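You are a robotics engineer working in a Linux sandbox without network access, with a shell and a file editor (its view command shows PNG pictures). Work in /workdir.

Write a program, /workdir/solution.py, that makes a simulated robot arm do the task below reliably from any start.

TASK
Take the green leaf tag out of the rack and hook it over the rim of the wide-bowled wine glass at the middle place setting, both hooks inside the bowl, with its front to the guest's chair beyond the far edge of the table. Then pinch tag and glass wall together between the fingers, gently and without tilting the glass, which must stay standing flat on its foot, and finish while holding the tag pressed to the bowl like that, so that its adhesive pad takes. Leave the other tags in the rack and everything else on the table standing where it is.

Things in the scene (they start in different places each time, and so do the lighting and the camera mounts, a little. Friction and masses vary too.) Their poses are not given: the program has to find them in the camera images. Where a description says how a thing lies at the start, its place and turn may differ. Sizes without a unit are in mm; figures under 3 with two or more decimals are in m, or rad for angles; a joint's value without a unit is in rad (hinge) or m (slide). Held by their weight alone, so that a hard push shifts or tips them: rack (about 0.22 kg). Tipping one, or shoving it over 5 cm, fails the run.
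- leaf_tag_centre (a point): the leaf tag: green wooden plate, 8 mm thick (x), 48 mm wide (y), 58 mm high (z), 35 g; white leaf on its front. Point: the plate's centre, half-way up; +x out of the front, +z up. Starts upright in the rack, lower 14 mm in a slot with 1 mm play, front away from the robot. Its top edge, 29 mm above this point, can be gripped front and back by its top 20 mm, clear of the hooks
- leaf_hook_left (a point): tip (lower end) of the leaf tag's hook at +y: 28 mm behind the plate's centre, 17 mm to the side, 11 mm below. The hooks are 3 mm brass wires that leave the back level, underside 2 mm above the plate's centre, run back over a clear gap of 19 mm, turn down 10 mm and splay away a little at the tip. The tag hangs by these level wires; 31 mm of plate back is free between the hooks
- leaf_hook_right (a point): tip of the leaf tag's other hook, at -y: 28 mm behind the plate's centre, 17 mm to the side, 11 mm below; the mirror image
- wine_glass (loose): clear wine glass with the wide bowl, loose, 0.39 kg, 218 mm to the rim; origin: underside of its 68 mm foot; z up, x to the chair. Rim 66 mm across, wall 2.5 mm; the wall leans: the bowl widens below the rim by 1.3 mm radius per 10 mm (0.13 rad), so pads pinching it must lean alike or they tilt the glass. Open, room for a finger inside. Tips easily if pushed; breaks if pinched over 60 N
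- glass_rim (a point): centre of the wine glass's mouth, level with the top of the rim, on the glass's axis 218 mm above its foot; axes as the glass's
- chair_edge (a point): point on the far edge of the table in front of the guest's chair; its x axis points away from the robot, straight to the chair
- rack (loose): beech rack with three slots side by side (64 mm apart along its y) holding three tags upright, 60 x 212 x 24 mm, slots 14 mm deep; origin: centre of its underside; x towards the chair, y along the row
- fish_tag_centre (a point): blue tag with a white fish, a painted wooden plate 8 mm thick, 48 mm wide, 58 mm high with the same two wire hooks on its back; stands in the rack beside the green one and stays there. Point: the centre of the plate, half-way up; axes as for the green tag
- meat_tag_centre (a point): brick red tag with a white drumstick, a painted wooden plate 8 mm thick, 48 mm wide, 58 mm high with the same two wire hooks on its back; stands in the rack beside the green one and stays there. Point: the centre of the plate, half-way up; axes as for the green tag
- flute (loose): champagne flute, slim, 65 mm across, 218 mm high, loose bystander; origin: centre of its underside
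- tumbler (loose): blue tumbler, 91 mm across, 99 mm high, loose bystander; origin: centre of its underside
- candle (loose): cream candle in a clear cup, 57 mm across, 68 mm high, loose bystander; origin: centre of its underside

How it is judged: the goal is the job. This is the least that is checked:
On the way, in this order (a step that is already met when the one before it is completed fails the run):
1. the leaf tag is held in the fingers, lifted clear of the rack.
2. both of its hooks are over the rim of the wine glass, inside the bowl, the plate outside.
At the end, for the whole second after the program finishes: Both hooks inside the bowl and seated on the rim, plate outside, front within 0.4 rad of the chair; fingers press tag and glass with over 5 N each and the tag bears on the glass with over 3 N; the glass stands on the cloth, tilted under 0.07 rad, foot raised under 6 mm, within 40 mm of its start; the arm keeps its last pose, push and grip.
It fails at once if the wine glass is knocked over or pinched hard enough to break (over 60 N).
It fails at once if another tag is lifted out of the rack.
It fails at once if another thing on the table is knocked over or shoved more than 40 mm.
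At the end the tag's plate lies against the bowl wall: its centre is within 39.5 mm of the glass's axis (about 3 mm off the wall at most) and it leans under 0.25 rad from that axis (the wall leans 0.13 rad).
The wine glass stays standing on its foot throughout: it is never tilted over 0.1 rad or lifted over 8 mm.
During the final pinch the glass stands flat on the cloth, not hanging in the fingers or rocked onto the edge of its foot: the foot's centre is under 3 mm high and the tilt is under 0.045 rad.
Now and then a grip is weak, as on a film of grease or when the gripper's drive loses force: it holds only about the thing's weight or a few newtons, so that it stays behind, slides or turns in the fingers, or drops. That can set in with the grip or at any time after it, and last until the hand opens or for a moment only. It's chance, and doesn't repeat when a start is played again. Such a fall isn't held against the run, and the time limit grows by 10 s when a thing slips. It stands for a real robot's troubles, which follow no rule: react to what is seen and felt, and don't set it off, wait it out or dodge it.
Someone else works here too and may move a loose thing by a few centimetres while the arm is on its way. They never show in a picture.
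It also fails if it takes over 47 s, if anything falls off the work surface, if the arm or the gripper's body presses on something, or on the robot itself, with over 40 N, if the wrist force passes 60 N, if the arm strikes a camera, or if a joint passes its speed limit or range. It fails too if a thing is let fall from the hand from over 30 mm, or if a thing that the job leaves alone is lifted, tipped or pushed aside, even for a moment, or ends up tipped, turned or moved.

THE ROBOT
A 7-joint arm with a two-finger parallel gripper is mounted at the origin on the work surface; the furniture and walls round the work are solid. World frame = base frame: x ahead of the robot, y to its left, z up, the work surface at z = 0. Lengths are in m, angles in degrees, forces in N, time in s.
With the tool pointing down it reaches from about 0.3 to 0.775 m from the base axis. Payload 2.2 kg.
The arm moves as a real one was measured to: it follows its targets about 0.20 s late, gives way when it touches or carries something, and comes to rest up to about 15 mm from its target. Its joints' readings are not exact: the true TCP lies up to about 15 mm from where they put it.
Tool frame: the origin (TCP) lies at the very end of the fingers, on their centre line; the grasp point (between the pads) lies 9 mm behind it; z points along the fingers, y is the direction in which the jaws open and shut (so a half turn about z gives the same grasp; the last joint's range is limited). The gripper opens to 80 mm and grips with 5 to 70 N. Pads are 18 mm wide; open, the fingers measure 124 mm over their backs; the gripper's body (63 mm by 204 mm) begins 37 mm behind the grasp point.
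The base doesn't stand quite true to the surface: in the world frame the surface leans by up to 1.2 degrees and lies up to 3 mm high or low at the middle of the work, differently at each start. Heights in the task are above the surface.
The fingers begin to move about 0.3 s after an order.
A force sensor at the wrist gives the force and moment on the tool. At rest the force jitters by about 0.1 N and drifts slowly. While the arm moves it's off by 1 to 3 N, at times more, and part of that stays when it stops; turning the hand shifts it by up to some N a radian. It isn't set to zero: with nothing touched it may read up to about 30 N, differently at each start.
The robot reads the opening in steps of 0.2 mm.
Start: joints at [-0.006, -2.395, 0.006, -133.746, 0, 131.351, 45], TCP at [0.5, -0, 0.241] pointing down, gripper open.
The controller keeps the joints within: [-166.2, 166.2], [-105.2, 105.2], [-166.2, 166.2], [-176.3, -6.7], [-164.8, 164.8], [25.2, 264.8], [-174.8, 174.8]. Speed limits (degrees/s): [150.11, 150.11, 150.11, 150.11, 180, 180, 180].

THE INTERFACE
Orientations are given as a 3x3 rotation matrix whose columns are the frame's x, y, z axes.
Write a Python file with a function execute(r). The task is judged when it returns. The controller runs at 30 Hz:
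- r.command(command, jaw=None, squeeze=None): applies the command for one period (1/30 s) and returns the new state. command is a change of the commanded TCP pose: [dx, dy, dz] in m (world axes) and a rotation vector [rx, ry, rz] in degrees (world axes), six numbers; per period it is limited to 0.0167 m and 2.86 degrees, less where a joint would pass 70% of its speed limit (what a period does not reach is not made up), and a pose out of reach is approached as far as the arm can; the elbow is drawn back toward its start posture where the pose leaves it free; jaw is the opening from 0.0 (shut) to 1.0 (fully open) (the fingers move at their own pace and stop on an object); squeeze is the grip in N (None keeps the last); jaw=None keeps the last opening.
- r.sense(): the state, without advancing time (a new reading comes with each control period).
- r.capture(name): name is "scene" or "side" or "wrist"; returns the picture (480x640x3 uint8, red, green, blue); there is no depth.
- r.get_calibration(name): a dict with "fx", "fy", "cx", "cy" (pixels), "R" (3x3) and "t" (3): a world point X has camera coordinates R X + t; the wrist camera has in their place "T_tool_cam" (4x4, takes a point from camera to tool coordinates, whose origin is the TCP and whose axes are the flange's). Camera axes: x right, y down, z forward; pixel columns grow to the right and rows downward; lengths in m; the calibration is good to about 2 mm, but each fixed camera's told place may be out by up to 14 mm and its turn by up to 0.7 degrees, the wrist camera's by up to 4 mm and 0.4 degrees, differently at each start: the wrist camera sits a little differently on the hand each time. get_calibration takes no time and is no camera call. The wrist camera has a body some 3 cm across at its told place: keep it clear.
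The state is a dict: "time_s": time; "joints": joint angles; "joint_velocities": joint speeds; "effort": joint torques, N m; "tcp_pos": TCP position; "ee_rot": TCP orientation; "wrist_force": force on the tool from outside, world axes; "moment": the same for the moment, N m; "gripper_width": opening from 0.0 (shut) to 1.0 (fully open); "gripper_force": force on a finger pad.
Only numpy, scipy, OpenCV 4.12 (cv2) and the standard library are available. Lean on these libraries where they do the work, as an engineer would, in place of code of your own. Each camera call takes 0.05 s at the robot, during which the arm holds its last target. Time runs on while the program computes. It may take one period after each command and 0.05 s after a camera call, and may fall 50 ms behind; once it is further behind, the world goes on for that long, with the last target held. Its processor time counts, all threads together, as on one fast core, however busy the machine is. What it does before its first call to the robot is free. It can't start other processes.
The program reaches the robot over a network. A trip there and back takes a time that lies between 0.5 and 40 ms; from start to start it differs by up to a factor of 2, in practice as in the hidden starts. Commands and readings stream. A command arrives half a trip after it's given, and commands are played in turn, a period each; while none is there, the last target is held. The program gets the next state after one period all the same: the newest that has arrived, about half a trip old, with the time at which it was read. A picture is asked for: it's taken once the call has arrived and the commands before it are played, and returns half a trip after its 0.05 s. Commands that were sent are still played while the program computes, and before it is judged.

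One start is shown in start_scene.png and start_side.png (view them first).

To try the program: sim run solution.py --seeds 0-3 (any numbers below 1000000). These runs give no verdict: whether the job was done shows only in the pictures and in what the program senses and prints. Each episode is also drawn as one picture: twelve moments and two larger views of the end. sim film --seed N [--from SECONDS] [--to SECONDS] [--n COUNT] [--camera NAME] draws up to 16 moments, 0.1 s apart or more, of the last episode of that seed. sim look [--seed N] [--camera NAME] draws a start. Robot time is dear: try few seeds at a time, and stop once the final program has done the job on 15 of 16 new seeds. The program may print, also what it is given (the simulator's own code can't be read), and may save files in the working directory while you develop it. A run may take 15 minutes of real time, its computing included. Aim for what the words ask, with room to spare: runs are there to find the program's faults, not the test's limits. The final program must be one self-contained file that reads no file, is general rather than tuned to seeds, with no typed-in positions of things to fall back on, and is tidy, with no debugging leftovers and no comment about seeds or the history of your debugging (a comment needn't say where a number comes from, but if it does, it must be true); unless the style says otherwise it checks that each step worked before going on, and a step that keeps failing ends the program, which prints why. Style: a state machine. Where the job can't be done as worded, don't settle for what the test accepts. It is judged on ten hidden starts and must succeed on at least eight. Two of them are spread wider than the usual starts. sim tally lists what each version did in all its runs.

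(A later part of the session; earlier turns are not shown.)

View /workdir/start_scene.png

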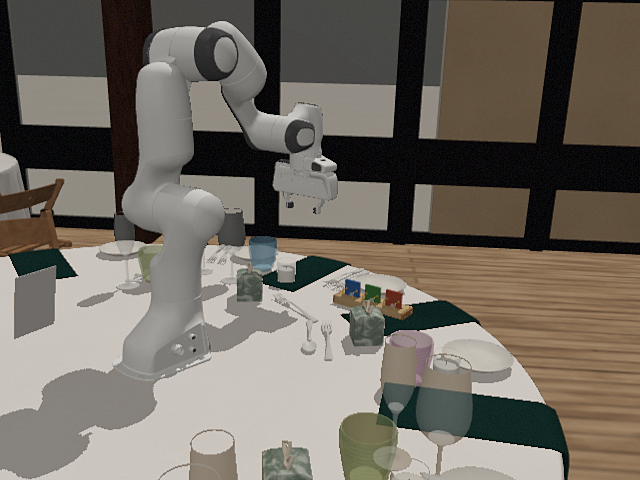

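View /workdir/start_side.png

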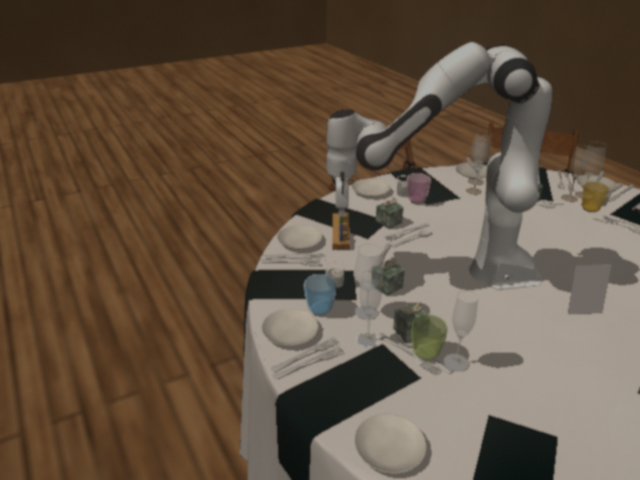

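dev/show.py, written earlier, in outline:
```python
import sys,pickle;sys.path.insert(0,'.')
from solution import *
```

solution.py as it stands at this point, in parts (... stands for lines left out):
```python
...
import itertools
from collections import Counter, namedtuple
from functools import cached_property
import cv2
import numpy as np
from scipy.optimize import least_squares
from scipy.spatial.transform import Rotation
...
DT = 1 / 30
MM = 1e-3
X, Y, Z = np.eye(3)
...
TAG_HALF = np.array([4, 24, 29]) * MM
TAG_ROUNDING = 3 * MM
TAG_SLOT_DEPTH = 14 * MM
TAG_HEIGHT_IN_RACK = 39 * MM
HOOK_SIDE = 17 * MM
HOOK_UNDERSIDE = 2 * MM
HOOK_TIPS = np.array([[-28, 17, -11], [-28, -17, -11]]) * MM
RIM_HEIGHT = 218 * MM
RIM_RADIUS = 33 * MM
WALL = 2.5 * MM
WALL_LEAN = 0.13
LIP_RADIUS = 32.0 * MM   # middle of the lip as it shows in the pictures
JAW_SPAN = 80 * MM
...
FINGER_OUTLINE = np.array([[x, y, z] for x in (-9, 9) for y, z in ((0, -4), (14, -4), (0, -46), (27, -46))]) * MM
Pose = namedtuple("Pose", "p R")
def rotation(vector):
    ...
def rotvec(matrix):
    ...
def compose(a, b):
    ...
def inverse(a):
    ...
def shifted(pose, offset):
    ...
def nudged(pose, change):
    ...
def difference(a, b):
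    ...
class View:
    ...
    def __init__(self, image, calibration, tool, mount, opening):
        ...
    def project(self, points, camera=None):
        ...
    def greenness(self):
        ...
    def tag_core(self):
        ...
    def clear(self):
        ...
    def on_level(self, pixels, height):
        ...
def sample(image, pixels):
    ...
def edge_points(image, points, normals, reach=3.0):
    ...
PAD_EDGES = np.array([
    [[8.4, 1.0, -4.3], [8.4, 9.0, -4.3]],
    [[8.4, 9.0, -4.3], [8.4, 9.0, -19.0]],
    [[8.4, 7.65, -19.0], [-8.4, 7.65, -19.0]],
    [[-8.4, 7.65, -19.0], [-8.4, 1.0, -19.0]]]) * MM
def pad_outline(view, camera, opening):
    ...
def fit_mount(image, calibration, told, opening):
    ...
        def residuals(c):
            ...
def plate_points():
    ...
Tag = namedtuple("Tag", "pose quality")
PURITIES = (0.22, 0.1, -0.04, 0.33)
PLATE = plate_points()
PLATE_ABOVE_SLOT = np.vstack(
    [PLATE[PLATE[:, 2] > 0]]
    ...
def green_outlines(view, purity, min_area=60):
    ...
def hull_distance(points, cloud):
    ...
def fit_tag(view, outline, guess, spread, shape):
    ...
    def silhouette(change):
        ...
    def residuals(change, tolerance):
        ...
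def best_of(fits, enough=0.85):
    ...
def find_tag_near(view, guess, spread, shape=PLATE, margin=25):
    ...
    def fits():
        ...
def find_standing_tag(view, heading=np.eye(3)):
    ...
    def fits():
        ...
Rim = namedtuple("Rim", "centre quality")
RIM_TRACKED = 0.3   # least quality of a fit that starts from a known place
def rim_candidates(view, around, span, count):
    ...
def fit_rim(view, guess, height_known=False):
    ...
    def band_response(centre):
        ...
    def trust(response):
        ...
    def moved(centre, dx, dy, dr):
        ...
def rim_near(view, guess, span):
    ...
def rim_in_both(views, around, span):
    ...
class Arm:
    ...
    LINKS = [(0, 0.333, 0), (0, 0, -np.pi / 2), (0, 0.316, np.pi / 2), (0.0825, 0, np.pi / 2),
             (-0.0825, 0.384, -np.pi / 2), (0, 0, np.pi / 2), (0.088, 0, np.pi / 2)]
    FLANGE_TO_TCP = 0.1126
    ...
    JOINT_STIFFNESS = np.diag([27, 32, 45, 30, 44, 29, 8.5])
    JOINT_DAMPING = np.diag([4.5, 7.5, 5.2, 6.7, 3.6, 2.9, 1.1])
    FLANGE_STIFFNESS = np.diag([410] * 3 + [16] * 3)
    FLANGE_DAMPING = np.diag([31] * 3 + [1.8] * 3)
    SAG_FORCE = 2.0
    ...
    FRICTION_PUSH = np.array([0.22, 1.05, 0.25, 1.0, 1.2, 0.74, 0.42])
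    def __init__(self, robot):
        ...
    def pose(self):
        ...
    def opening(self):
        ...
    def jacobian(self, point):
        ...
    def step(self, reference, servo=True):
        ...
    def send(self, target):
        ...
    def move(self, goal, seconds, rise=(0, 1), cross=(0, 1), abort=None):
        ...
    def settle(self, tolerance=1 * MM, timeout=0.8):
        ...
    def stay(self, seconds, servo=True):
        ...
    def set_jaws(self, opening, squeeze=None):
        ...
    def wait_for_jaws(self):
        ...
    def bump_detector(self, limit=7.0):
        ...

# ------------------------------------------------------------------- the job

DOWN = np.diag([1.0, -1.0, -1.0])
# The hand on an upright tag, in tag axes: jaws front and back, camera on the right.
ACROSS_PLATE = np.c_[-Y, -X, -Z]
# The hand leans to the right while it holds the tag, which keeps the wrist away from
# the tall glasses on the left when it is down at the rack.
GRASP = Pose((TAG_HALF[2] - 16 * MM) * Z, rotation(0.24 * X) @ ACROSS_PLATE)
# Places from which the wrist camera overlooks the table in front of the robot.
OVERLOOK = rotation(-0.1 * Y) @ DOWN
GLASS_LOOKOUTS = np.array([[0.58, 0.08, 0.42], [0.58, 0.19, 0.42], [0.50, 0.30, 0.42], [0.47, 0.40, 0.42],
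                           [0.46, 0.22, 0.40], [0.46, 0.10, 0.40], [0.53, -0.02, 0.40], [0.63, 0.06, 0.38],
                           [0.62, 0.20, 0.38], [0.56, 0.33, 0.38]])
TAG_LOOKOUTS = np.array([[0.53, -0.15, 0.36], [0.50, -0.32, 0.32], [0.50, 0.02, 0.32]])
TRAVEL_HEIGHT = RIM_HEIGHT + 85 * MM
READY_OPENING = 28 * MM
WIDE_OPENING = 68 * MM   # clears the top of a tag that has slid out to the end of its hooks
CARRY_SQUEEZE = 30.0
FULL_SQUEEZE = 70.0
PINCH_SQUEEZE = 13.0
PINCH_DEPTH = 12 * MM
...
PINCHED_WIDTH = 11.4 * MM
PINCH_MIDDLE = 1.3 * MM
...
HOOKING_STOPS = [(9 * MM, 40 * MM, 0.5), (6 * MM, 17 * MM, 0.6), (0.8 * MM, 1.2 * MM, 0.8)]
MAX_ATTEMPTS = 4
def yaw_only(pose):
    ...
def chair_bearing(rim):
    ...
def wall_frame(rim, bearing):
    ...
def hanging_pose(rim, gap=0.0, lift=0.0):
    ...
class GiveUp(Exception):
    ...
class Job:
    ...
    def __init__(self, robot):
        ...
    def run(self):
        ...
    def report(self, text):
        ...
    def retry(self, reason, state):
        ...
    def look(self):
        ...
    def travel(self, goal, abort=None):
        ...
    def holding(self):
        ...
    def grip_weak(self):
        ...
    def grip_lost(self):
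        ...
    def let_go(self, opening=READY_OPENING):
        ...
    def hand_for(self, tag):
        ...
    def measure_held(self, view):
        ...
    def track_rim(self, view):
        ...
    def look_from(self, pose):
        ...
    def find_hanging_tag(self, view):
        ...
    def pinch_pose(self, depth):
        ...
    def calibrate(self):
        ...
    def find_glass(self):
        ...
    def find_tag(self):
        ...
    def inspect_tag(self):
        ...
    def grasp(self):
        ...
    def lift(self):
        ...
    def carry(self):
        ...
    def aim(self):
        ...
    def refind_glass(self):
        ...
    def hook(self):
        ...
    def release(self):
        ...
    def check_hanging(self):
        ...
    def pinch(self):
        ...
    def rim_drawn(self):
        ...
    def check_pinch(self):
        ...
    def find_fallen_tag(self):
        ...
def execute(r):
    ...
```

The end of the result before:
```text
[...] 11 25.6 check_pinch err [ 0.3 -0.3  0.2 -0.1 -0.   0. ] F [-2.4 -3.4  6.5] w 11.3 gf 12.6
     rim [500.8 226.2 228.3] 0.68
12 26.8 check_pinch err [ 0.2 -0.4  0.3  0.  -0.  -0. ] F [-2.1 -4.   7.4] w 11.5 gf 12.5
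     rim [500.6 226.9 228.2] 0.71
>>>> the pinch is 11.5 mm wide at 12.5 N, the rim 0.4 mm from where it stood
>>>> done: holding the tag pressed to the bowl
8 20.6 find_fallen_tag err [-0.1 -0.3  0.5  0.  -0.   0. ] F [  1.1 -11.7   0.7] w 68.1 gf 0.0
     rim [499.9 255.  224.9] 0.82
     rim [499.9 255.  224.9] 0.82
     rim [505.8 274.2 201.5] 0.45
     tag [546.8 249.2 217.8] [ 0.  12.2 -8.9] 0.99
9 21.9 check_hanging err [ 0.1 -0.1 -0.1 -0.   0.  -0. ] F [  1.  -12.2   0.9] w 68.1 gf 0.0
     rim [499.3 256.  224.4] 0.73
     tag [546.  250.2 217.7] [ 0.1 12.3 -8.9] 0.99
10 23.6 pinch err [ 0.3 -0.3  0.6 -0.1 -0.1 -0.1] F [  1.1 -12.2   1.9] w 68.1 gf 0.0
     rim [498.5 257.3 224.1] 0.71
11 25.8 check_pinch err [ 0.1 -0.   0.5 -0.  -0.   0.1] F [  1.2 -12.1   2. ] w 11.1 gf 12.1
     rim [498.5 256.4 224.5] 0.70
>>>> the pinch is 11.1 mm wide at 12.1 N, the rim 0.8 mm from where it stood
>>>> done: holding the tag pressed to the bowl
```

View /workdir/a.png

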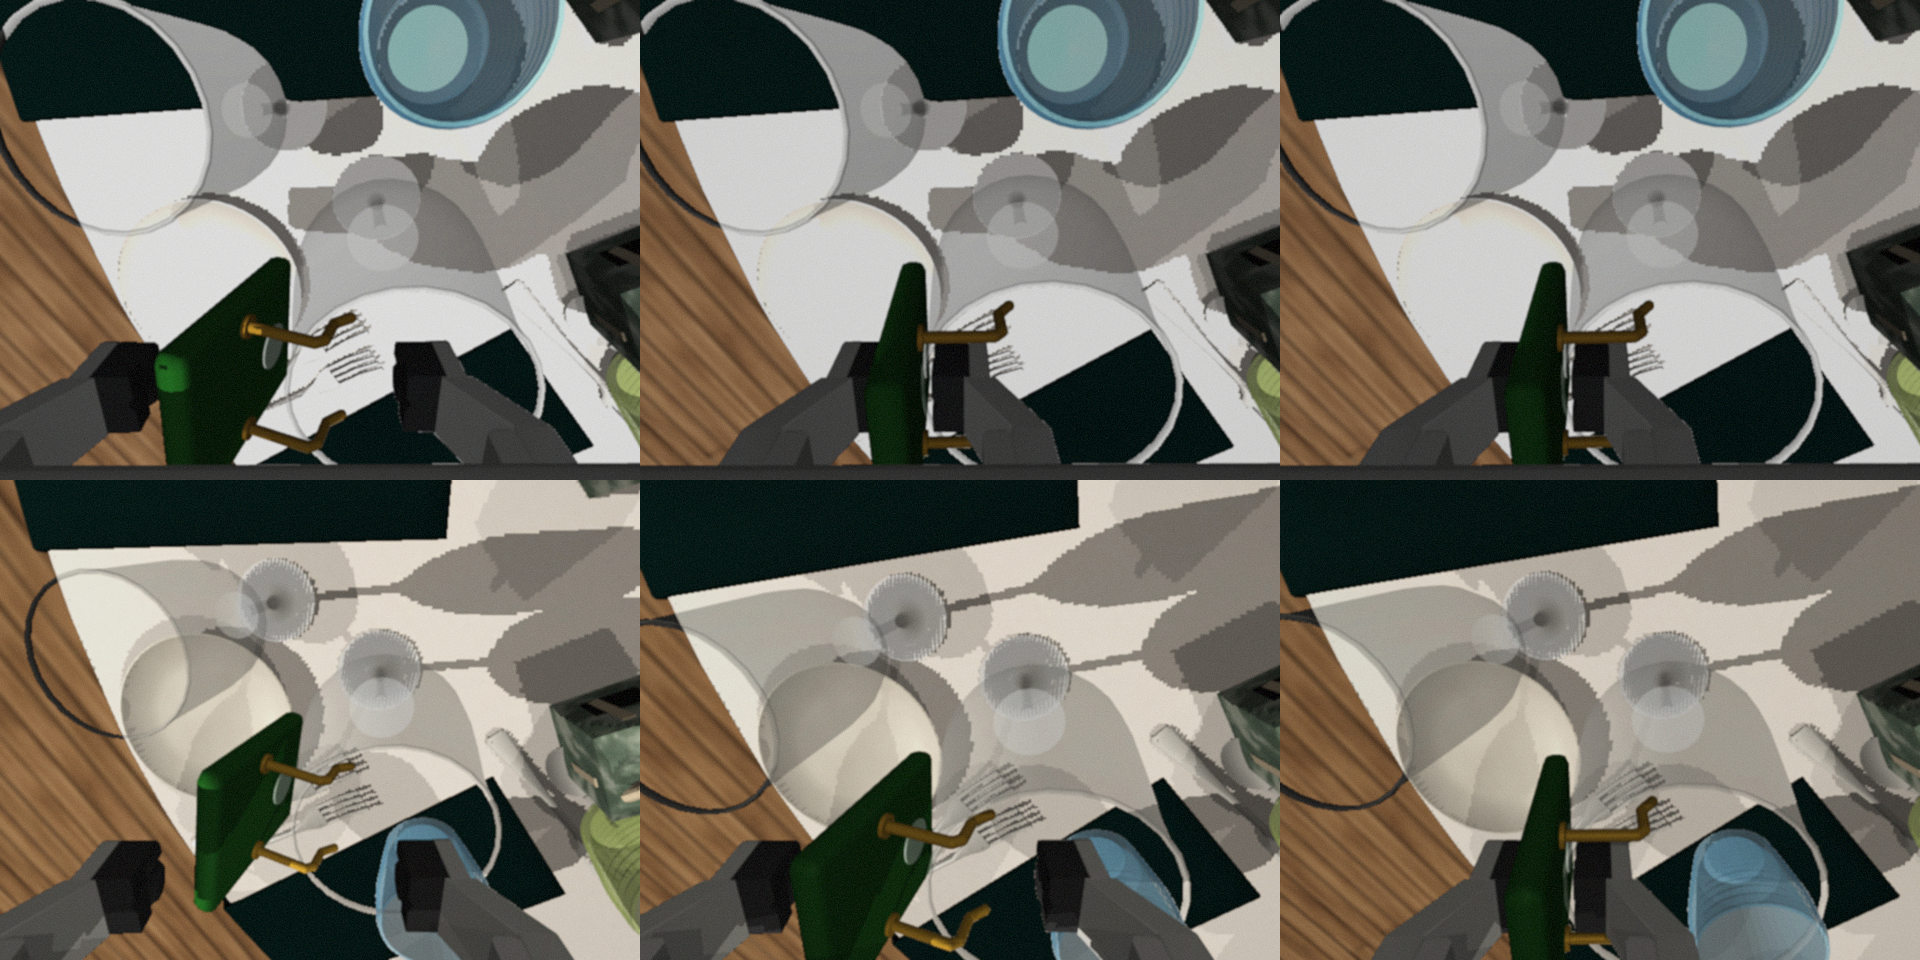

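```bash
cd /workdir; cat > dev/end.py <<'E'
import sys;sys.path.insert(0,'dev')
from show import *
np.set_printoptions(precision=1,suppress=True,linewidth=200)
for n in sys.argv[1:]:
    L,V=load(n);v=V[-1];d=L['views'][-1]
    if d['state']!='check_pinch':print(n,'ended in',d['state']);continue
    rim=fit_rim(v,d['rim'],True).centre
    g=compose(v.tool,inverse(Pose(np.array([-1.7,0,-11.0])*MM,ACROSS_PLATE)))
    t=find_tag_near(v,g,np.array([.4*MM,3*MM,3*MM,.06,.01,.01]),margin=12);T=t.pose
    w=[T.p+T.R@np.array([-11.7,y,2])*MM-rim for y in(17,-17)]
    S=[s for s,_,_ in L['steps']];W=np.array([s['gripper_width']*80 for s in S]);F=np.array([s['wrist_force'] for s in S]);k=np.flatnonzero(W>W[-1]+12)[-1]
    h=compose(inverse(v.tool),T)
    print(n,'q%.2f'%t.quality,'wire above rim',np.array(w)[:,2]*1e3,'r %.1f'%(np.hypot(*(T.p-rim)[:2])*1e3),'yaw %.2f'%np.arctan2(T.R[1,0],T.R[0,0]),'tag in tool',h.p*1e3,'body gap %.1f'%(46-29+h.p[2]*1e3),'dF',F[-5:].mean(0)-F[k-5:k-1].mean(0),'rim',rim*1e3)
E
python3 dev/end.py 1 2 3 4 6 7 8 9 10 11 13 14 15 16 22 23 25 26
```

```text
1 q0.72 wire above rim [-2.2 -1.4] r 36.1 yaw -0.04 tag in tool [-1.1 -2.  -8.9] body gap 8.1 dF [-0.4  0.1  0.2] rim [505.3 106.8 225.3]
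2 q0.65 wire above rim [-0.8  0.5] r 38.1 yaw 0.08 tag in tool [ -3.7  -2.3 -10.7] body gap 6.3 dF [-0.2  0.  -0.6] rim [501.  182.8 219.4]
3 q0.68 wire above rim [-1.2 -1.4] r 36.9 yaw 0.09 tag in tool [-1.7 -2.1 -9.7] body gap 7.3 dF [ 0.   0.2 -0.5] rim [408.2 202.6 225.6]
4 q0.77 wire above rim [-2.2 -0.3] r 36.8 yaw -0.04 tag in tool [ 0.9 -2.  -9.1] body gap 7.9 dF [-0.4 -0.1  0.1] rim [510.3 176.7 226.9]
6 q0.67 wire above rim [-1.3 -0.5] r 37.7 yaw 0.01 tag in tool [-2.  -2.  -9.7] body gap 7.3 dF [-0.4  0.2  0.6] rim [405.6 212.3 229. ]
7 q0.68 wire above rim [-1.7 -2.3] r 37.4 yaw 0.08 tag in tool [-4.2 -2.3 -9.1] body gap 7.9 dF [-0.5 -0.3 -1.1] rim [460.  136.5 226.6]
8 q0.65 wire above rim [-0.9 -1.3] r 37.1 yaw 0.11 tag in tool [ -3.6  -2.1 -10.6] body gap 6.4 dF [-0.1 -0.1  0.6] rim [552.9 195.4 224.5]
9 q0.68 wire above rim [-0.8 -1.3] r 37.3 yaw 0.16 tag in tool [ -5.   -2.1 -10.1] body gap 6.9 dF [-0.8  0.4  0.3] rim [421.9 193.6 226.1]
10 q0.70 wire above rim [-1.1 -0.9] r 37.3 yaw 0.10 tag in tool [-3.9 -2.2 -9.7] body gap 7.3 dF [-0.2  0.3  1.2] rim [670.3  98.2 224.9]
11 q0.70 wire above rim [-1.6 -0.9] r 37.4 yaw 0.04 tag in tool [-1.9 -2.1 -9.2] body gap 7.8 dF [ 0.  -0.1  0.1] rim [495.6  76.  223. ]
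13 q0.71 wire above rim [-1.1 -0.2] r 37.1 yaw -0.07 tag in tool [ -0.9  -2.1 -10.4] body gap 6.6 dF [-0.1  0.7  1. ] rim [515.6 118.8 226.2]
14 q0.73 wire above rim [-0.9  0.7] r 37.3 yaw -0.00 tag in tool [-0.5 -1.9 -9.4] body gap 7.6 dF [-0.4  0.9  1.1] rim [413.4 400.1 217.7]
15 q0.65 wire above rim [ 0.1 -0.4] r 36.4 yaw 0.12 tag in tool [ -2.9  -1.9 -10.9] body gap 6.1 dF [-0.2 -0.1  0.3] rim [465.3 224.1 226.6]
16 q0.69 wire above rim [-0.9  0.3] r 37.6 yaw -0.14 tag in tool [ -0.4  -2.1 -10.2] body gap 6.8 dF [ 0.6  0.4 -0.3] rim [555.7 123.7 222.1]
22 q0.67 wire above rim [0.  0.5] r 38.2 yaw 0.21 tag in tool [ -2.6  -2.2 -11.7] body gap 5.3 dF [-1.2  0.5 -0.7] rim [502.2 244.9 219.9]
23 q0.65 wire above rim [-2.2 -1. ] r 37.7 yaw -0.05 tag in tool [-2.1 -2.1 -9.7] body gap 7.3 dF [-0.5 -0.4 -0.1] rim [470.9 229.6 224.8]
25 q0.75 wire above rim [-2.5 -1.8] r 37.0 yaw -0.05 tag in tool [-1.9 -2.3 -8.4] body gap 8.6 dF [-0.1 -1.   0.7] rim [500.6 226.9 228.2]
26 q0.71 wire above rim [-1.5 -0.9] r 36.5 yaw -0.12 tag in tool [-0.2 -1.9 -9.8] body gap 7.2 dF [-0.1 -0.3  0.5] rim [498.5 256.4 224.5]
```

```bash
cd /workdir; python3 - <<'E'
s=open('solution.py').read()
a="""# the tall glasses on the left when it is down at the rack.
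GRASP = Pose((TAG_HALF[2] - 16 * MM) * Z, rotation(0.24 * X) @ ACROSS_PLATE)"""
assert a in s
s=s.replace(a,"""# the tall glasses on the left when it is down at the rack. The fingers cross the top edge
# near its middle, so that straightening the hand later does not drag the tag along the rim.
GRASP = Pose(5 * MM * Y + (TAG_HALF[2] - 16 * MM) * Z, rotation(0.24 * X) @ ACROSS_PLATE)""")
open('solution.py','w').write(s)
E
cat solution.py; awk 'length>115' solution.py
```

```text
"""Hang the green leaf tag on the wine glass and press it to the bowl.

A state machine (Job) drives a friction-compensated arm (Arm). All poses come from
the wrist camera, whose mount is first refined on the finger pads, and each one is
measured again from close by just before it is used. Units: m, rad, N, s.
"""
import itertools
from collections import Counter, namedtuple
from functools import cached_property

import cv2
import numpy as np
from scipy.optimize import least_squares
from scipy.spatial.transform import Rotation

cv2.setNumThreads(1)


DT = 1 / 30
MM = 1e-3
X, Y, Z = np.eye(3)

# Tag frame: x out of the front, z up, origin at the centre of the plate.
TAG_HALF = np.array([4, 24, 29]) * MM
TAG_ROUNDING = 3 * MM
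TAG_SLOT_DEPTH = 14 * MM
TAG_HEIGHT_IN_RACK = 39 * MM
HOOK_SIDE = 17 * MM
HOOK_UNDERSIDE = 2 * MM
HOOK_TIPS = np.array([[-28, 17, -11], [-28, -17, -11]]) * MM

RIM_HEIGHT = 218 * MM
RIM_RADIUS = 33 * MM
WALL = 2.5 * MM
WALL_LEAN = 0.13
LIP_RADIUS = 32.0 * MM   # middle of the lip as it shows in the pictures

JAW_SPAN = 80 * MM
# Corners of a hull round one finger, in tool axes, with y counted outwards from its gripping face.
FINGER_OUTLINE = np.array([[x, y, z] for x in (-9, 9) for y, z in ((0, -4), (14, -4), (0, -46), (27, -46))]) * MM

Pose = namedtuple("Pose", "p R")


def rotation(vector):
    return Rotation.from_rotvec(vector).as_matrix()


def rotvec(matrix):
    return Rotation.from_matrix(matrix).as_rotvec()


def compose(a, b):
    return Pose(a.p + a.R @ b.p, a.R @ b.R)


def inverse(a):
    return Pose(-a.R.T @ a.p, a.R.T)


def shifted(pose, offset):
    """The pose moved by an offset given in its own axes."""
    return Pose(pose.p + pose.R @ offset, pose.R)


def nudged(pose, change):
    """The pose moved and turned by a 6-vector given in its own axes."""
    return compose(pose, Pose(change[:3], rotation(change[3:])))


def difference(a, b):
    """The 6-vector, in world axes, that takes pose b to pose a."""
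    return np.r_[a.p - b.p, rotvec(a.R @ b.R.T)]


# ------------------------------------------------------------------ pictures

class View:
    """A picture together with the camera that took it."""

    def __init__(self, image, calibration, tool, mount, opening):
        self.image = image
        self.tool = tool
        self.opening = opening
        self.camera = compose(tool, mount)
        self.K = np.array([[calibration["fx"], 0, calibration["cx"]],
                           [0, calibration["fy"], calibration["cy"]], [0, 0, 1]])

    def project(self, points, camera=None):
        camera = camera or self.camera
        h = (points - camera.p) @ camera.R @ self.K.T
        return h[..., :2] / np.maximum(h[..., 2:], 1e-3)

    @cached_property
    def greenness(self):
        """How far green exceeds the other colours, and its share of the green, after white balance."""
        pixels = self.image[::8, ::8].reshape(-1, 3).astype(np.float32)
        pale = pixels[(pixels.min(1) > 0.7 * pixels.max(1)) & (pixels.min(1) > 90) & (pixels.max(1) < 250)]
        white = np.median(pale / pale[:, 1:2], axis=0) if len(pale) else np.float32(1)
        red, green, blue = cv2.split(cv2.GaussianBlur(self.image.astype(np.float32), (0, 0), 1.0) / white)
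        # The napkins are bluish green; glare off the rack tints the tag the other way.
        excess = green - (red + blue) / 2 - np.maximum(0.7 * (blue - red), 0.35 * (red - blue))
        return excess, excess / (green + 1e-3)

    @cached_property
    def tag_core(self):
        excess, purity = self.greenness
        return (excess > 12) & (purity > 0.31)

    @cached_property
    def clear(self):
        """Mask of the pixels that neither the fingers nor the tag cover."""
        covered = cv2.morphologyEx(self.tag_core.astype(np.uint8), cv2.MORPH_OPEN, np.ones((3, 3), np.uint8))
        corners = (FINGER_OUTLINE + Y * self.opening / 2)
        for side in (-1, 1):
            pixels = self.project(self.tool.p + (corners * [1, side, 1]) @ self.tool.R.T)
            cv2.fillConvexPoly(covered, cv2.convexHull(pixels.astype(np.int32)), 1)
        return 1 - cv2.dilate(covered, np.ones((13, 13), np.uint8))

    def on_level(self, pixels, height):
        """Where the rays through the pixels meet a level plane."""
        rays = np.insert(pixels, 2, 1, axis=-1) @ np.linalg.inv(self.K).T @ self.camera.R.T
        return self.camera.p + rays * (height - self.camera.p[2]) / rays[..., 2:]


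def sample(image, pixels):
    return cv2.remap(image, pixels.astype(np.float32), None, cv2.INTER_LINEAR,
                     borderMode=cv2.BORDER_REPLICATE)


def edge_points(image, points, normals, reach=3.0):
    """Sub-pixel places of the colour steps near the points, and each step's size."""
    steps = np.linspace(-reach, reach, 13)
    profile = sample(image, points[:, None] + steps[:, None] * normals[:, None]).astype(np.float32)
    inner, outer = profile[:, :2].mean(1), profile[:, -2:].mean(1)
    contrast = np.linalg.norm(inner - outer, axis=1) + 1e-6
    inside = np.einsum("nkc,nc->nk", profile - outer[:, None], inner - outer) / contrast[:, None] ** 2
    offset = (np.clip(inside, 0, 1).mean(1) - 0.5) * len(steps) * (steps[1] - steps[0])
    return points + offset[:, None] * normals, contrast


# Straight edges of a black pad that the wrist camera sees, in tool axes, with y
# counted outwards from the gripping face. Fitted to pictures of the fingers.
PAD_EDGES = np.array([
    [[8.4, 1.0, -4.3], [8.4, 9.0, -4.3]],
    [[8.4, 9.0, -4.3], [8.4, 9.0, -19.0]],
    [[8.4, 7.65, -19.0], [-8.4, 7.65, -19.0]],
    [[-8.4, 7.65, -19.0], [-8.4, 1.0, -19.0]]]) * MM


def pad_outline(view, camera, opening):
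    """Pixels along both pads' edges, with their outward normals."""
    along = np.linspace(0.2, 0.8, 7)[:, None]
    points, normals = [], []
    for side in (-1, 1):
        ends = view.project((PAD_EDGES + Y * opening / 2) * [1, side, 1], camera)
        run = ends[:, 1] - ends[:, 0]
        normal = side * run[:, ::-1] * [1, -1] / np.linalg.norm(run, axis=1, keepdims=True)
        points.append((ends[:, :1] + along * run[:, None]).reshape(-1, 2))
        normals.append(np.repeat(normal, len(along), axis=0))
    return np.vstack(points), np.vstack(normals)


def fit_mount(image, calibration, told, opening):
    """The camera's pose on the hand, refined on the pads; None if they are not found."""
    view = View(image, calibration, Pose(np.zeros(3), np.eye(3)), told, opening)
    log_light = np.log(15 + cv2.GaussianBlur(image.astype(np.float32).mean(2), (0, 0), 0.7))
    shifts = np.array(list(itertools.product(np.arange(-26, 27, 1.5), repeat=2)))
    trials = []
    for depth in np.arange(-7.5, 9, 1.5) * MM:
        camera = shifted(told, depth * Z)
        points, normals = pad_outline(view, camera, opening)
        inner, outer = (sample(log_light, shifts[:, None] + points + k * normals) for k in (-2.5, 2.5))
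        score = (np.minimum(outer - inner, 0.4) - 0.3 * inner).mean(1)
        scale = (-camera.p @ camera.R[:, 2]) / calibration["fx"]
        trials.append((score.max(), np.r_[-shifts[score.argmax()] * scale, depth, 0, 0, 0]))
    change = max(trials, key=lambda trial: trial[0])[1]
    spread = np.array([4 * MM] * 3 + [0.003] * 3)
    for reach in (5.0, 3.0, 3.0):
        points, normals = pad_outline(view, nudged(told, change), opening)
        seen, contrast = edge_points(image, points, normals, reach)

        def residuals(c):
            miss = ((pad_outline(view, nudged(told, c), opening)[0] - seen) * normals).sum(1)
            return np.r_[miss * (contrast > 12) / 0.4, c / spread]

        fit = least_squares(residuals, change, x_scale=spread, loss="soft_l1", max_nfev=8)
        change = fit.x
    agreeing = (np.abs(fit.fun[:-6]) < 2.5) & (contrast > 12)
    return nudged(told, change) if agreeing.mean() > 0.7 else None


# ------------------------------------------------------------------- the tag

def plate_points():
    """Points whose convex hull is the rounded plate."""
    directions = np.array([d for d in itertools.product((0, 0.5, 1), repeat=3) if max(d) == 1])
    corner = TAG_HALF - TAG_ROUNDING + TAG_ROUNDING * directions / np.linalg.norm(directions, axis=1)[:, None]
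    return np.vstack([corner * signs for signs in itertools.product((-1, 1), repeat=3)])


Tag = namedtuple("Tag", "pose quality")
PURITIES = (0.22, 0.1, -0.04, 0.33)
PLATE = plate_points()
PLATE_ABOVE_SLOT = np.vstack(
    [PLATE[PLATE[:, 2] > 0]]
    + [TAG_HALF * [sx, sy, -1] + TAG_SLOT_DEPTH * Z for sx in (-1, 1) for sy in (-1, 1)])


def green_outlines(view, purity, min_area=60):
    """Sub-pixel convex outlines of the patches of the tag's green, largest first.

    A patch reaches as far as the colour is purer than purity, from a clearly green core.
    """
    excess, pure = view.greenness
    mask = ((pure > purity) & (excess > 22 * purity)).astype(np.uint8)
    mask = cv2.morphologyEx(mask, cv2.MORPH_OPEN, np.ones((3, 3), np.uint8))
    count, labels = cv2.connectedComponents(mask)
    cores = np.bincount(labels[view.tag_core & (mask > 0)], minlength=count)
    mask = ((cores >= min_area) & (np.bincount(labels.ravel()) < 0.15 * mask.size))[labels].astype(np.uint8)
    contours = cv2.findContours(mask, cv2.RETR_EXTERNAL, cv2.CHAIN_APPROX_NONE)[0]
    outlines = []
    for contour in sorted(contours, key=cv2.contourArea, reverse=True):
        points = contour[:, 0].astype(float)
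        run = np.roll(points, -3, axis=0) - np.roll(points, 3, axis=0)
        normals = run[:, ::-1] * [-1, 1] / np.maximum(np.linalg.norm(run, axis=1), 1e-6)[:, None]
        convex = hull_distance(points, points) > -2.5
        points, contrast = edge_points(view.image, points, normals)
        in_frame = np.all((points > 3) & (points < np.array(mask.shape[::-1]) - 4), axis=1)
        points = points[convex & in_frame & (contrast > 12)]
        if len(points) >= 20:
            outlines.append(points[::1 + len(points) // 200])
    return outlines


def hull_distance(points, cloud):
    """Signed distance in pixels from the points to the convex hull of the cloud."""
    hull = cloud[cv2.convexHull(cloud.astype(np.float32), returnPoints=False)[:, 0]]
    run = np.roll(hull, -1, axis=0) - hull
    normals = run[:, ::-1] * [1, -1] / np.maximum(np.linalg.norm(run, axis=1), 1e-9)[:, None]
    return (points @ normals.T - (hull * normals).sum(1)).max(1)


def fit_tag(view, outline, guess, spread, shape):
    """Fit the plate's silhouette to an outline.

    spread says how far the pose may be from the guess, in the tag's own axes.
    """
    def silhouette(change):
        pose = nudged(guess, change * spread)
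        return view.project(pose.p + shape @ pose.R.T)

    def residuals(change, tolerance):
        miss = hull_distance(outline, silhouette(change)) / tolerance
        return np.r_[0.5 * np.sign(miss) * np.sqrt(np.log1p(miss ** 2)), change]

    change = np.zeros(6)
    for tolerance in (6.0, 2.0, 0.8):
        change = least_squares(residuals, change, args=(tolerance,), max_nfev=10, ftol=1e-3).x
    cloud = silhouette(change)
    matched = outline[np.abs(hull_distance(outline, cloud)) < 1.5]
    hull = cv2.convexHull(cloud.astype(np.float32))
    spanned = cv2.contourArea(cv2.convexHull(matched.astype(np.float32))) if len(matched) > 2 else 0
    quality = min(len(matched) / len(outline), spanned / cv2.contourArea(hull))
    return Tag(nudged(guess, change * spread), quality)


def best_of(fits, enough=0.85):
    """The first fit that is good enough, or else the best."""
    best = Tag(None, 0.0)
    for fit in fits:
        best = max(best, fit, key=lambda tag: tag.quality)
        if best.quality > enough:
            break
    return best


def find_tag_near(view, guess, spread, shape=PLATE, margin=25):
    """The tag, looked for within a margin of pixels of its silhouette at the guess."""
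    cloud = view.project(guess.p + shape @ guess.R.T)

    def fits():
        for purity in PURITIES:
            near = [o for o in green_outlines(view, purity) if np.median(hull_distance(o, cloud)) < margin]
            if near:
                yield fit_tag(view, np.vstack(near), guess, spread, shape)

    return best_of(fits())


def find_standing_tag(view, heading=np.eye(3)):
    """The tag standing in the rack, looked for in the whole picture."""
    spread = np.array([0.03, 0.03, 0.01, 0.015, 0.03, 0.4])

    def fits():
        for purity in PURITIES:
            for outline in green_outlines(view, purity)[:2]:
                middle = view.on_level((outline.min(0) + outline.max(0)) / 2, TAG_HEIGHT_IN_RACK + 7 * MM)
                guess = Pose(np.r_[middle[:2], TAG_HEIGHT_IN_RACK], heading)
                yield fit_tag(view, outline, guess, spread, PLATE_ABOVE_SLOT)

    return best_of(fits())


# ----------------------------------------------------------------- the glass

Rim = namedtuple("Rim", "centre quality")
RIM_TRACKED = 0.3   # least quality of a fit that starts from a known place


def rim_candidates(view, around, span, count):
    """Centres of the best rim-sized circles within span of a point at about rim height."""
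    half = int(span / MM) + 40
    corner = around - [half * MM, half * MM, 0]
    to_image = view.K @ view.camera.R.T @ np.c_[X * MM, Y * MM, corner - view.camera.p]
    blur = 0.45 * MM * view.K[0, 0] / np.linalg.norm(around - view.camera.p)
    light = cv2.GaussianBlur(np.sqrt(view.image.astype(np.float32).mean(2) + 10), (0, 0), blur)
    level = cv2.warpPerspective(light, to_image, (2 * half, 2 * half),
                                flags=cv2.WARP_INVERSE_MAP | cv2.INTER_LINEAR)
    gx, gy = cv2.Sobel(level, -1, 1, 0) / 8, cv2.Sobel(level, -1, 0, 1) / 8
    xx, yy, xy = (cv2.GaussianBlur(g, (0, 0), 0.9) for g in (gx * gx, gy * gy, gx * gy))
    # Edge direction as a doubled angle, saturated so that faint edges count fully.
    power = xx + yy + 0.04 ** 2
    cos2, sin2 = (xx - yy) / power, 2 * xy / power
    clarity = np.hypot(cos2, sin2) + 1e-6
    radii = np.arange(29.0, 36.6, 1.0)
    size = 2 * half - 80
    scores = np.zeros((len(radii), size, size), np.float32)
    for angle in np.linspace(0, np.pi, 32, endpoint=False):
        c, s = float(np.cos(2 * angle)), float(np.sin(2 * angle))
        aligned = np.maximum(cos2 * c + sin2 * s - 0.85 * clarity, 0)
        for score, radius in zip(scores, radii):
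            for side in (-radius, radius):
                column, row = 40 + round(side * np.cos(angle)), 40 + round(side * np.sin(angle))
                score += aligned[row:row + size, column:column + size]
    best = scores.max(0)
    centres = []
    for _ in range(count):
        row, column = np.unravel_index(best.argmax(), best.shape)
        point = corner + np.array([column + 40, row + 40, 0]) * MM
        scale = LIP_RADIUS / (radii[scores[:, row, column].argmax()] * MM)
        centres.append(view.camera.p + scale * (point - view.camera.p))
        cv2.circle(best, (int(column), int(row)), 8, -1, -1)
    return centres
< truncated lines 345-668 >
...    change = difference(goal, self.arm.reference)
        crossing = 0.4 + max(2.8 * np.linalg.norm(change[:3] * [1, 1, goal.p[2] > TRAVEL_HEIGHT]),
                             0.8 * np.linalg.norm(change[3:]))
        if goal.p[2] > TRAVEL_HEIGHT - 0.03:
            return self.arm.move(goal, crossing, abort=abort)
        above = Pose(np.r_[goal.p[:2], TRAVEL_HEIGHT], goal.R)
        return (self.arm.move(above, crossing, abort=abort)
                and self.arm.move(goal, 0.4 + 3.2 * (TRAVEL_HEIGHT - goal.p[2]), abort=abort))

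    def holding(self):
        return abs(self.arm.opening - 2 * TAG_HALF[0]) < 2 * MM

    def grip_weak(self):
        return self.arm.state["gripper_force"] < 0.6 * CARRY_SQUEEZE

    def grip_lost(self):
        """Watch the grip on the tag, and squeeze harder if it weakens."""
        if self.grip_weak():
            self.arm.set_jaws(0, FULL_SQUEEZE)
        return not self.holding()

    def let_go(self, opening=READY_OPENING):
        self.arm.set_jaws(opening, CARRY_SQUEEZE)
        self.arm.wait_for_jaws()

    def hand_for(self, tag):
        """The hand pose that brings the held tag to a pose."""
        return compose(tag, inverse(self.held))

    def measure_held(self, view):
        """The tag's pose in the hand, or None if it is not seen there."""
        spread = np.array([0.2 * MM, 3 * MM, 4 * MM, 0.12, 0.004, 0.004])
        last = compose(view.tool, self.held)
        slips = [(0, 0)] + list(itertools.product((0, -8 * MM), (-0.4, 0.4))) + [(-10 * MM, 0)]
        guesses = (nudged(last, np.array([0, 0.013 * turn, slide, turn, 0, 0])) for slide, turn in slips)
        tag = best_of((find_tag_near(view, guess, spread, margin=12) for guess in guesses), enough=0.8)
        return compose(inverse(view.tool), tag.pose) if tag.quality > 0.55 else None

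    def track_rim(self, view):
        """Refine the rim from close by; False if it is not where it was."""
        rim = fit_rim(view, self.rim, height_known=True)
        if rim.quality < RIM_TRACKED or np.linalg.norm(rim.centre - self.rim) > 5.5 * MM:
            return False
        self.rim = rim.centre
        return True

    def look_from(self, pose):
        self.travel(pose)
        self.arm.settle(4 * MM, 0.5)
        return self.look()

    def find_hanging_tag(self, view):
        """The tag's pose if it hangs by both hooks on the rim, else None."""
        spread = np.array([3 * MM, 3 * MM, 1.5 * MM, 0.03, 0.1, 0.08])
        guesses = (nudged(hanging_pose(self.rim), np.array([gap, 0, -0.6 * gap, 0, gap / TAG_HALF[2], 0]))
                   for gap in (3 * MM, 9 * MM, 0))
        tag = best_of((find_tag_near(view, guess, spread) for guess in guesses), enough=0.85)
        if tag.quality < 0.55:
            return None
        hooks = tag.pose.p + HOOK_TIPS @ tag.pose.R.T - self.rim
        inside = np.all(np.hypot(hooks[:, 0], hooks[:, 1]) < RIM_RADIUS) and np.all(hooks[:, 2] < -4 * MM)
        centre = tag.pose.p - self.rim
        return tag.pose if inside and np.hypot(centre[0], centre[1]) > RIM_RADIUS and -12 * MM < centre[2] < 5 * MM else None

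    def pinch_pose(self, depth):
        """The hand leaning with the wall, its fingertips a depth below the rim."""
        return compose(wall_frame(self.rim, self.bearing), Pose(np.array([PINCH_MIDDLE, 0, -depth]), ACROSS_PLATE))

    # ---- states

    def calibrate(self):
        mount = fit_mount(self.robot.capture("wrist"), self.calibration, self.mount, self.arm.opening)
        if mount is None:
            self.arm.move(shifted(self.arm.reference, -0.04 * Z), 0.5)
            return self.retry("the finger pads are not seen", self.calibrate)
        self.mount = mount
        return self.find_glass

    def find_glass(self):
        first = view = self.look_from(Pose(GLASS_LOOKOUTS[0], OVERLOOK))
        for point in GLASS_LOOKOUTS[1:]:
            earlier, view = view, self.look_from(Pose(point, OVERLOOK))
            below = np.r_[(earlier.tool.p + view.tool.p)[:2] / 2 - [0.02, 0], RIM_HEIGHT]
            self.rim = rim_in_both((view, earlier), below, 0.18)
            if self.rim is not None:
                tag = find_standing_tag(first)
                self.tag = tag.pose
                return self.inspect_tag if tag.quality > 0.7 else self.find_tag
        raise GiveUp("the wine glass is not found")

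    def find_tag(self):
        self.arm.set_jaws(JAW_SPAN)
        views = (self.look_from(Pose(point, OVERLOOK)) for point in TAG_LOOKOUTS)
        tag = best_of(map(find_standing_tag, views), enough=0.45)
        if tag.quality < 0.25:
            raise GiveUp("the green tag is not found")
        self.tag = tag.pose
        return self.inspect_tag

    def inspect_tag(self):
        """Measure the tag from in front of it, with the hand already turned for the grasp."""
        upright = yaw_only(self.tag)
        goal = compose(shifted(upright, np.array([65, 0, 68]) * MM), GRASP)
        self.arm.set_jaws(READY_OPENING)
        if np.linalg.norm(goal.p - self.arm.reference.p) < 0.13:
            self.arm.move(goal, 1.0, rise=(0, 0.6), cross=(0.2, 1))
        else:
            self.travel(goal)
        self.arm.settle(2 * MM, 0.6)
        tag = find_standing_tag(self.look(), upright.R)
        if tag.quality < 0.3:
            return self.retry("the tag is out of sight", self.find_tag)
        self.tag = tag.pose
        if tag.quality < 0.5 or np.linalg.norm((tag.pose.p - upright.p)[:2]) > 0.04:
            return self.retry("the tag needs a better view", self.inspect_tag)
        return self.grasp

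    def grasp(self):
        self.arm.move(compose(shifted(self.tag, 32 * MM * Z), GRASP), 0.8)
        self.arm.settle(1.5 * MM, 0.6)
        spread = np.array([3 * MM, 1.5 * MM, 1 * MM, 0.005, 0.01, 0.05])
        tag = find_tag_near(self.look(), self.tag, spread, PLATE_ABOVE_SLOT)
        if tag.quality < 0.45 or np.linalg.norm(tag.pose.p - self.tag.p) > 8 * MM:
            return self.retry("the tag has moved", self.inspect_tag)
        self.tag = tag.pose
        if not self.arm.move(compose(self.tag, GRASP), 0.8, abort=self.arm.bump_detector()):
            return self.retry("the fingers met something", self.inspect_tag)
        self.arm.settle(0.8 * MM, 0.6)
        self.arm.set_jaws(0, CARRY_SQUEEZE)
        self.arm.wait_for_jaws()
        self.held = inverse(GRASP)
        held = self.measure_held(self.look())
        if not self.holding() or held is None or np.linalg.norm(held.p - self.held.p) > 8 * MM:
            self.let_go()
            return self.retry("the fingers did not close on the green plate", self.inspect_tag)
        if self.grip_weak():
            self.let_go()
            return self.retry("the grip is weak", self.grasp)
        self.held = held
        return self.lift

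    def lift(self):
        """Draw the tag up its slot, and check that it follows before it is out."""
        gripped, up = self.arm.reference, self.tag.R[:, 2]
        self.arm.move(Pose(gripped.p + 10 * MM * up, gripped.R), 0.5)
        self.arm.settle(2 * MM, 0.4)
        held = self.measure_held(self.look())
        slid = held is None or np.linalg.norm(held.p - self.held.p) > 3 * MM
        if slid or self.grip_weak() or not self.holding():
            if self.holding():
                self.arm.move(Pose(gripped.p + 3 * MM * up, gripped.R), 0.4, abort=self.arm.bump_detector())
            self.let_go()
            return self.retry("the grip is weak", self.inspect_tag)
        self.held = held
        self.arm.move(Pose(gripped.p + 24 * MM * up, gripped.R), 0.4)
        return self.carry

    def carry(self):
        over_glass = self.hand_for(hanging_pose(self.rim, 7 * MM, 66 * MM))
        if not self.travel(over_glass, abort=self.grip_lost):
            return self.retry("the tag fell", self.find_fallen_tag)
        self.arm.settle(2 * MM, 0.6)
        return self.aim

    def aim(self):
        """Above the glass: measure the tag in the hand, and the rim, which may have been moved."""
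        view = self.look()
        if self.grip_lost():
            return self.retry("the tag fell", self.find_fallen_tag)
        held = self.measure_held(view)
        if held is None:
            self.arm.move(Pose(self.arm.reference.p + 0.02 * Z, self.arm.reference.R), 0.4)
            self.arm.settle(2 * MM, 0.5)
            return self.retry("the tag is not seen in the hand", self.aim)
        self.held = held
        rim = rim_near(view, self.rim, 22 * MM)
        if rim.quality < 0.5:
            return self.retry("the rim is not where it was", self.refind_glass)
        self.rim = rim.centre
        change = difference(self.hand_for(hanging_pose(self.rim, 7 * MM, 66 * MM)), self.arm.reference)
        if np.linalg.norm(change[:2]) > 15 * MM or np.linalg.norm(change[3:]) > 0.1:
            return self.retry("the tag is out of line with the rim", self.carry)
        return self.hook

    def refind_glass(self):
        """Look round the glass's last place from two sides."""
        above = self.hand_for(hanging_pose(self.rim, 0, 0.11 + 0.02 * self.failures["refind_glass"]))
        views = [self.look_from(Pose(above.p + side * X, above.R)) for side in (-0.03, 0.03)]
        rim = rim_in_both(views, self.rim, 0.08)
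        if rim is None:
            return self.retry("the wine glass is not found", self.refind_glass)
        self.rim = rim
        return self.carry

    def hook(self):
        """Lower the plate outside the wall and the hooks inside it, looking at each stop."""
        for gap, lift, seconds in HOOKING_STOPS:
            bumped = self.arm.bump_detector(5.0)
            arrived = self.arm.move(self.hand_for(hanging_pose(self.rim, gap, lift)), seconds,
                                    cross=(0, 0.8), abort=lambda: self.grip_lost() or bumped())
            if arrived:
                self.arm.settle(1 * MM, 0.5)
            view = self.look()
            if self.grip_lost():
                return self.retry("the tag fell", self.find_fallen_tag)
            if not (arrived and self.track_rim(view)):
                self.arm.move(self.hand_for(hanging_pose(self.rim, 6 * MM, 66 * MM)), 1.0, cross=(0, 0.5))
                return self.retry("the rim is not where it was", self.refind_glass)
            self.held = self.measure_held(view) or self.held
        return self.release

    def release(self):
        gap, lift, _ = HOOKING_STOPS[-1]
        seated = self.hand_for(hanging_pose(self.rim, gap, lift))
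        if np.linalg.norm(seated.p - self.arm.pose.p) > 2 * MM:
            self.arm.move(seated, 0.4)
            self.arm.settle(1 * MM, 0.4)
        # Half-open fingers steady the tag's top; after a slip they must be wide to get round it.
        well_gripped = np.linalg.norm(self.held.p - inverse(GRASP).p) < 8 * MM
        self.bearing = chair_bearing(self.rim)
        self.let_go(READY_OPENING if well_gripped else WIDE_OPENING)
        return self.check_hanging

    def check_hanging(self):
        """With the open fingers either side of the tag's top, see that it hangs on the rim."""
        goal = self.pinch_pose(-14 * MM)
        seconds = 0.7 + max(0, np.linalg.norm(difference(goal, self.arm.reference)[3:]) - 0.25) * 1.5
        self.arm.move(goal, seconds)
        self.arm.settle(1 * MM, 0.6)
        view = self.look()
        if not self.track_rim(view):
            rim = rim_near(view, self.rim, 20 * MM)
            self.rim = rim.centre if rim.quality > 0.45 else self.rim
            return self.retry("the rim is not where it was", self.check_hanging)
        tag = self.find_hanging_tag(view)
        if tag is None:
            return self.retry("the tag does not hang on the rim", self.find_fallen_tag)
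        offset = tag.p - self.rim
        self.bearing = np.clip(np.arctan2(offset[1], offset[0]), -0.33, 0.33)
        return self.pinch

    def pinch(self):
        if not self.arm.move(self.pinch_pose(PINCH_DEPTH), 1.0, abort=self.arm.bump_detector(5.0)):
            return self.retry("the fingers met something", self.check_hanging)
        self.arm.settle(0.8 * MM, 0.6)
        if not self.track_rim(self.look()):
            return self.retry("the rim is not where it was", self.check_hanging)
        self.arm.move(self.pinch_pose(PINCH_DEPTH), 0.2)
        self.arm.settle(0.5 * MM, 0.8)
        self.arm.set_jaws(0, PINCH_SQUEEZE)
        self.arm.wait_for_jaws()
        return self.check_pinch

    def rim_drawn(self):
        """How far the rim is, sideways, from where it stood; None if it is not seen."""
        rim = fit_rim(self.look(), self.rim, height_known=True)
        return (rim.centre - self.rim) * [1, 1, 0] if rim.quality >= RIM_TRACKED else None

    def check_pinch(self):
        """Bring the rim back over the foot if closing drew it aside, then check the grip."""
        drawn = self.rim_drawn()
        for _ in range(2):
            if drawn is None or np.linalg.norm(drawn) < 1 * MM:
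                break
            # Slightly down as well, so that the foot keeps the glass's weight.
            self.arm.move(Pose(self.arm.pose.p - drawn - 0.3 * MM * Z, self.arm.reference.R), 0.3)
            self.arm.settle(0.4 * MM, 0.6)
            self.arm.stay(0.15, servo=False)
            drawn = self.rim_drawn()
        self.arm.stay(0.2, servo=False)
        width, force = self.arm.opening, self.arm.state["gripper_force"]
        summary = f"the pinch is {width / MM:.1f} mm wide at {force:.1f} N, the rim " + (
            "not seen" if drawn is None else f"{np.linalg.norm(drawn) / MM:.1f} mm from where it stood")
        upright = drawn is not None and np.linalg.norm(drawn) < 3 * MM
        if upright and abs(width - PINCHED_WIDTH) < 1.5 * MM and force > 0.6 * PINCH_SQUEEZE:
            self.report(summary)
            return None
        next_state = self.retry(summary, self.check_hanging)
        self.let_go()
        return next_state

    def find_fallen_tag(self):
        """A fallen tag may have caught on the rim, or have dropped back into its slot."""
        self.let_go(WIDE_OPENING)
        if np.linalg.norm((self.arm.pose.p - self.rim)[:2]) < 0.08:
            self.bearing = chair_bearing(self.rim)
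            self.arm.move(self.pinch_pose(-45 * MM), 0.9, rise=(0, 0.7))
            self.arm.settle(1.5 * MM, 0.6)
            view = self.look()
            rim = rim_near(view, self.rim, 22 * MM)
            self.rim = rim.centre
            if rim.quality > 0.4 and self.find_hanging_tag(view):
                return self.check_hanging
        tag = find_standing_tag(self.look_from(Pose(np.r_[self.tag.p[:2] + [0.05, 0], 0.33], OVERLOOK)))
        if tag.quality > 0.7 and np.linalg.norm(tag.pose.p - self.tag.p) < 0.035:
            return self.inspect_tag
        raise GiveUp("the tag is neither on the rim nor in its slot, and cannot be picked up safely")


def execute(r):
    Job(r).run()
        return tag.pose if inside and np.hypot(centre[0], centre[1]) > RIM_RADIUS and -12 * MM < centre[2] < 5 * MM else None
```

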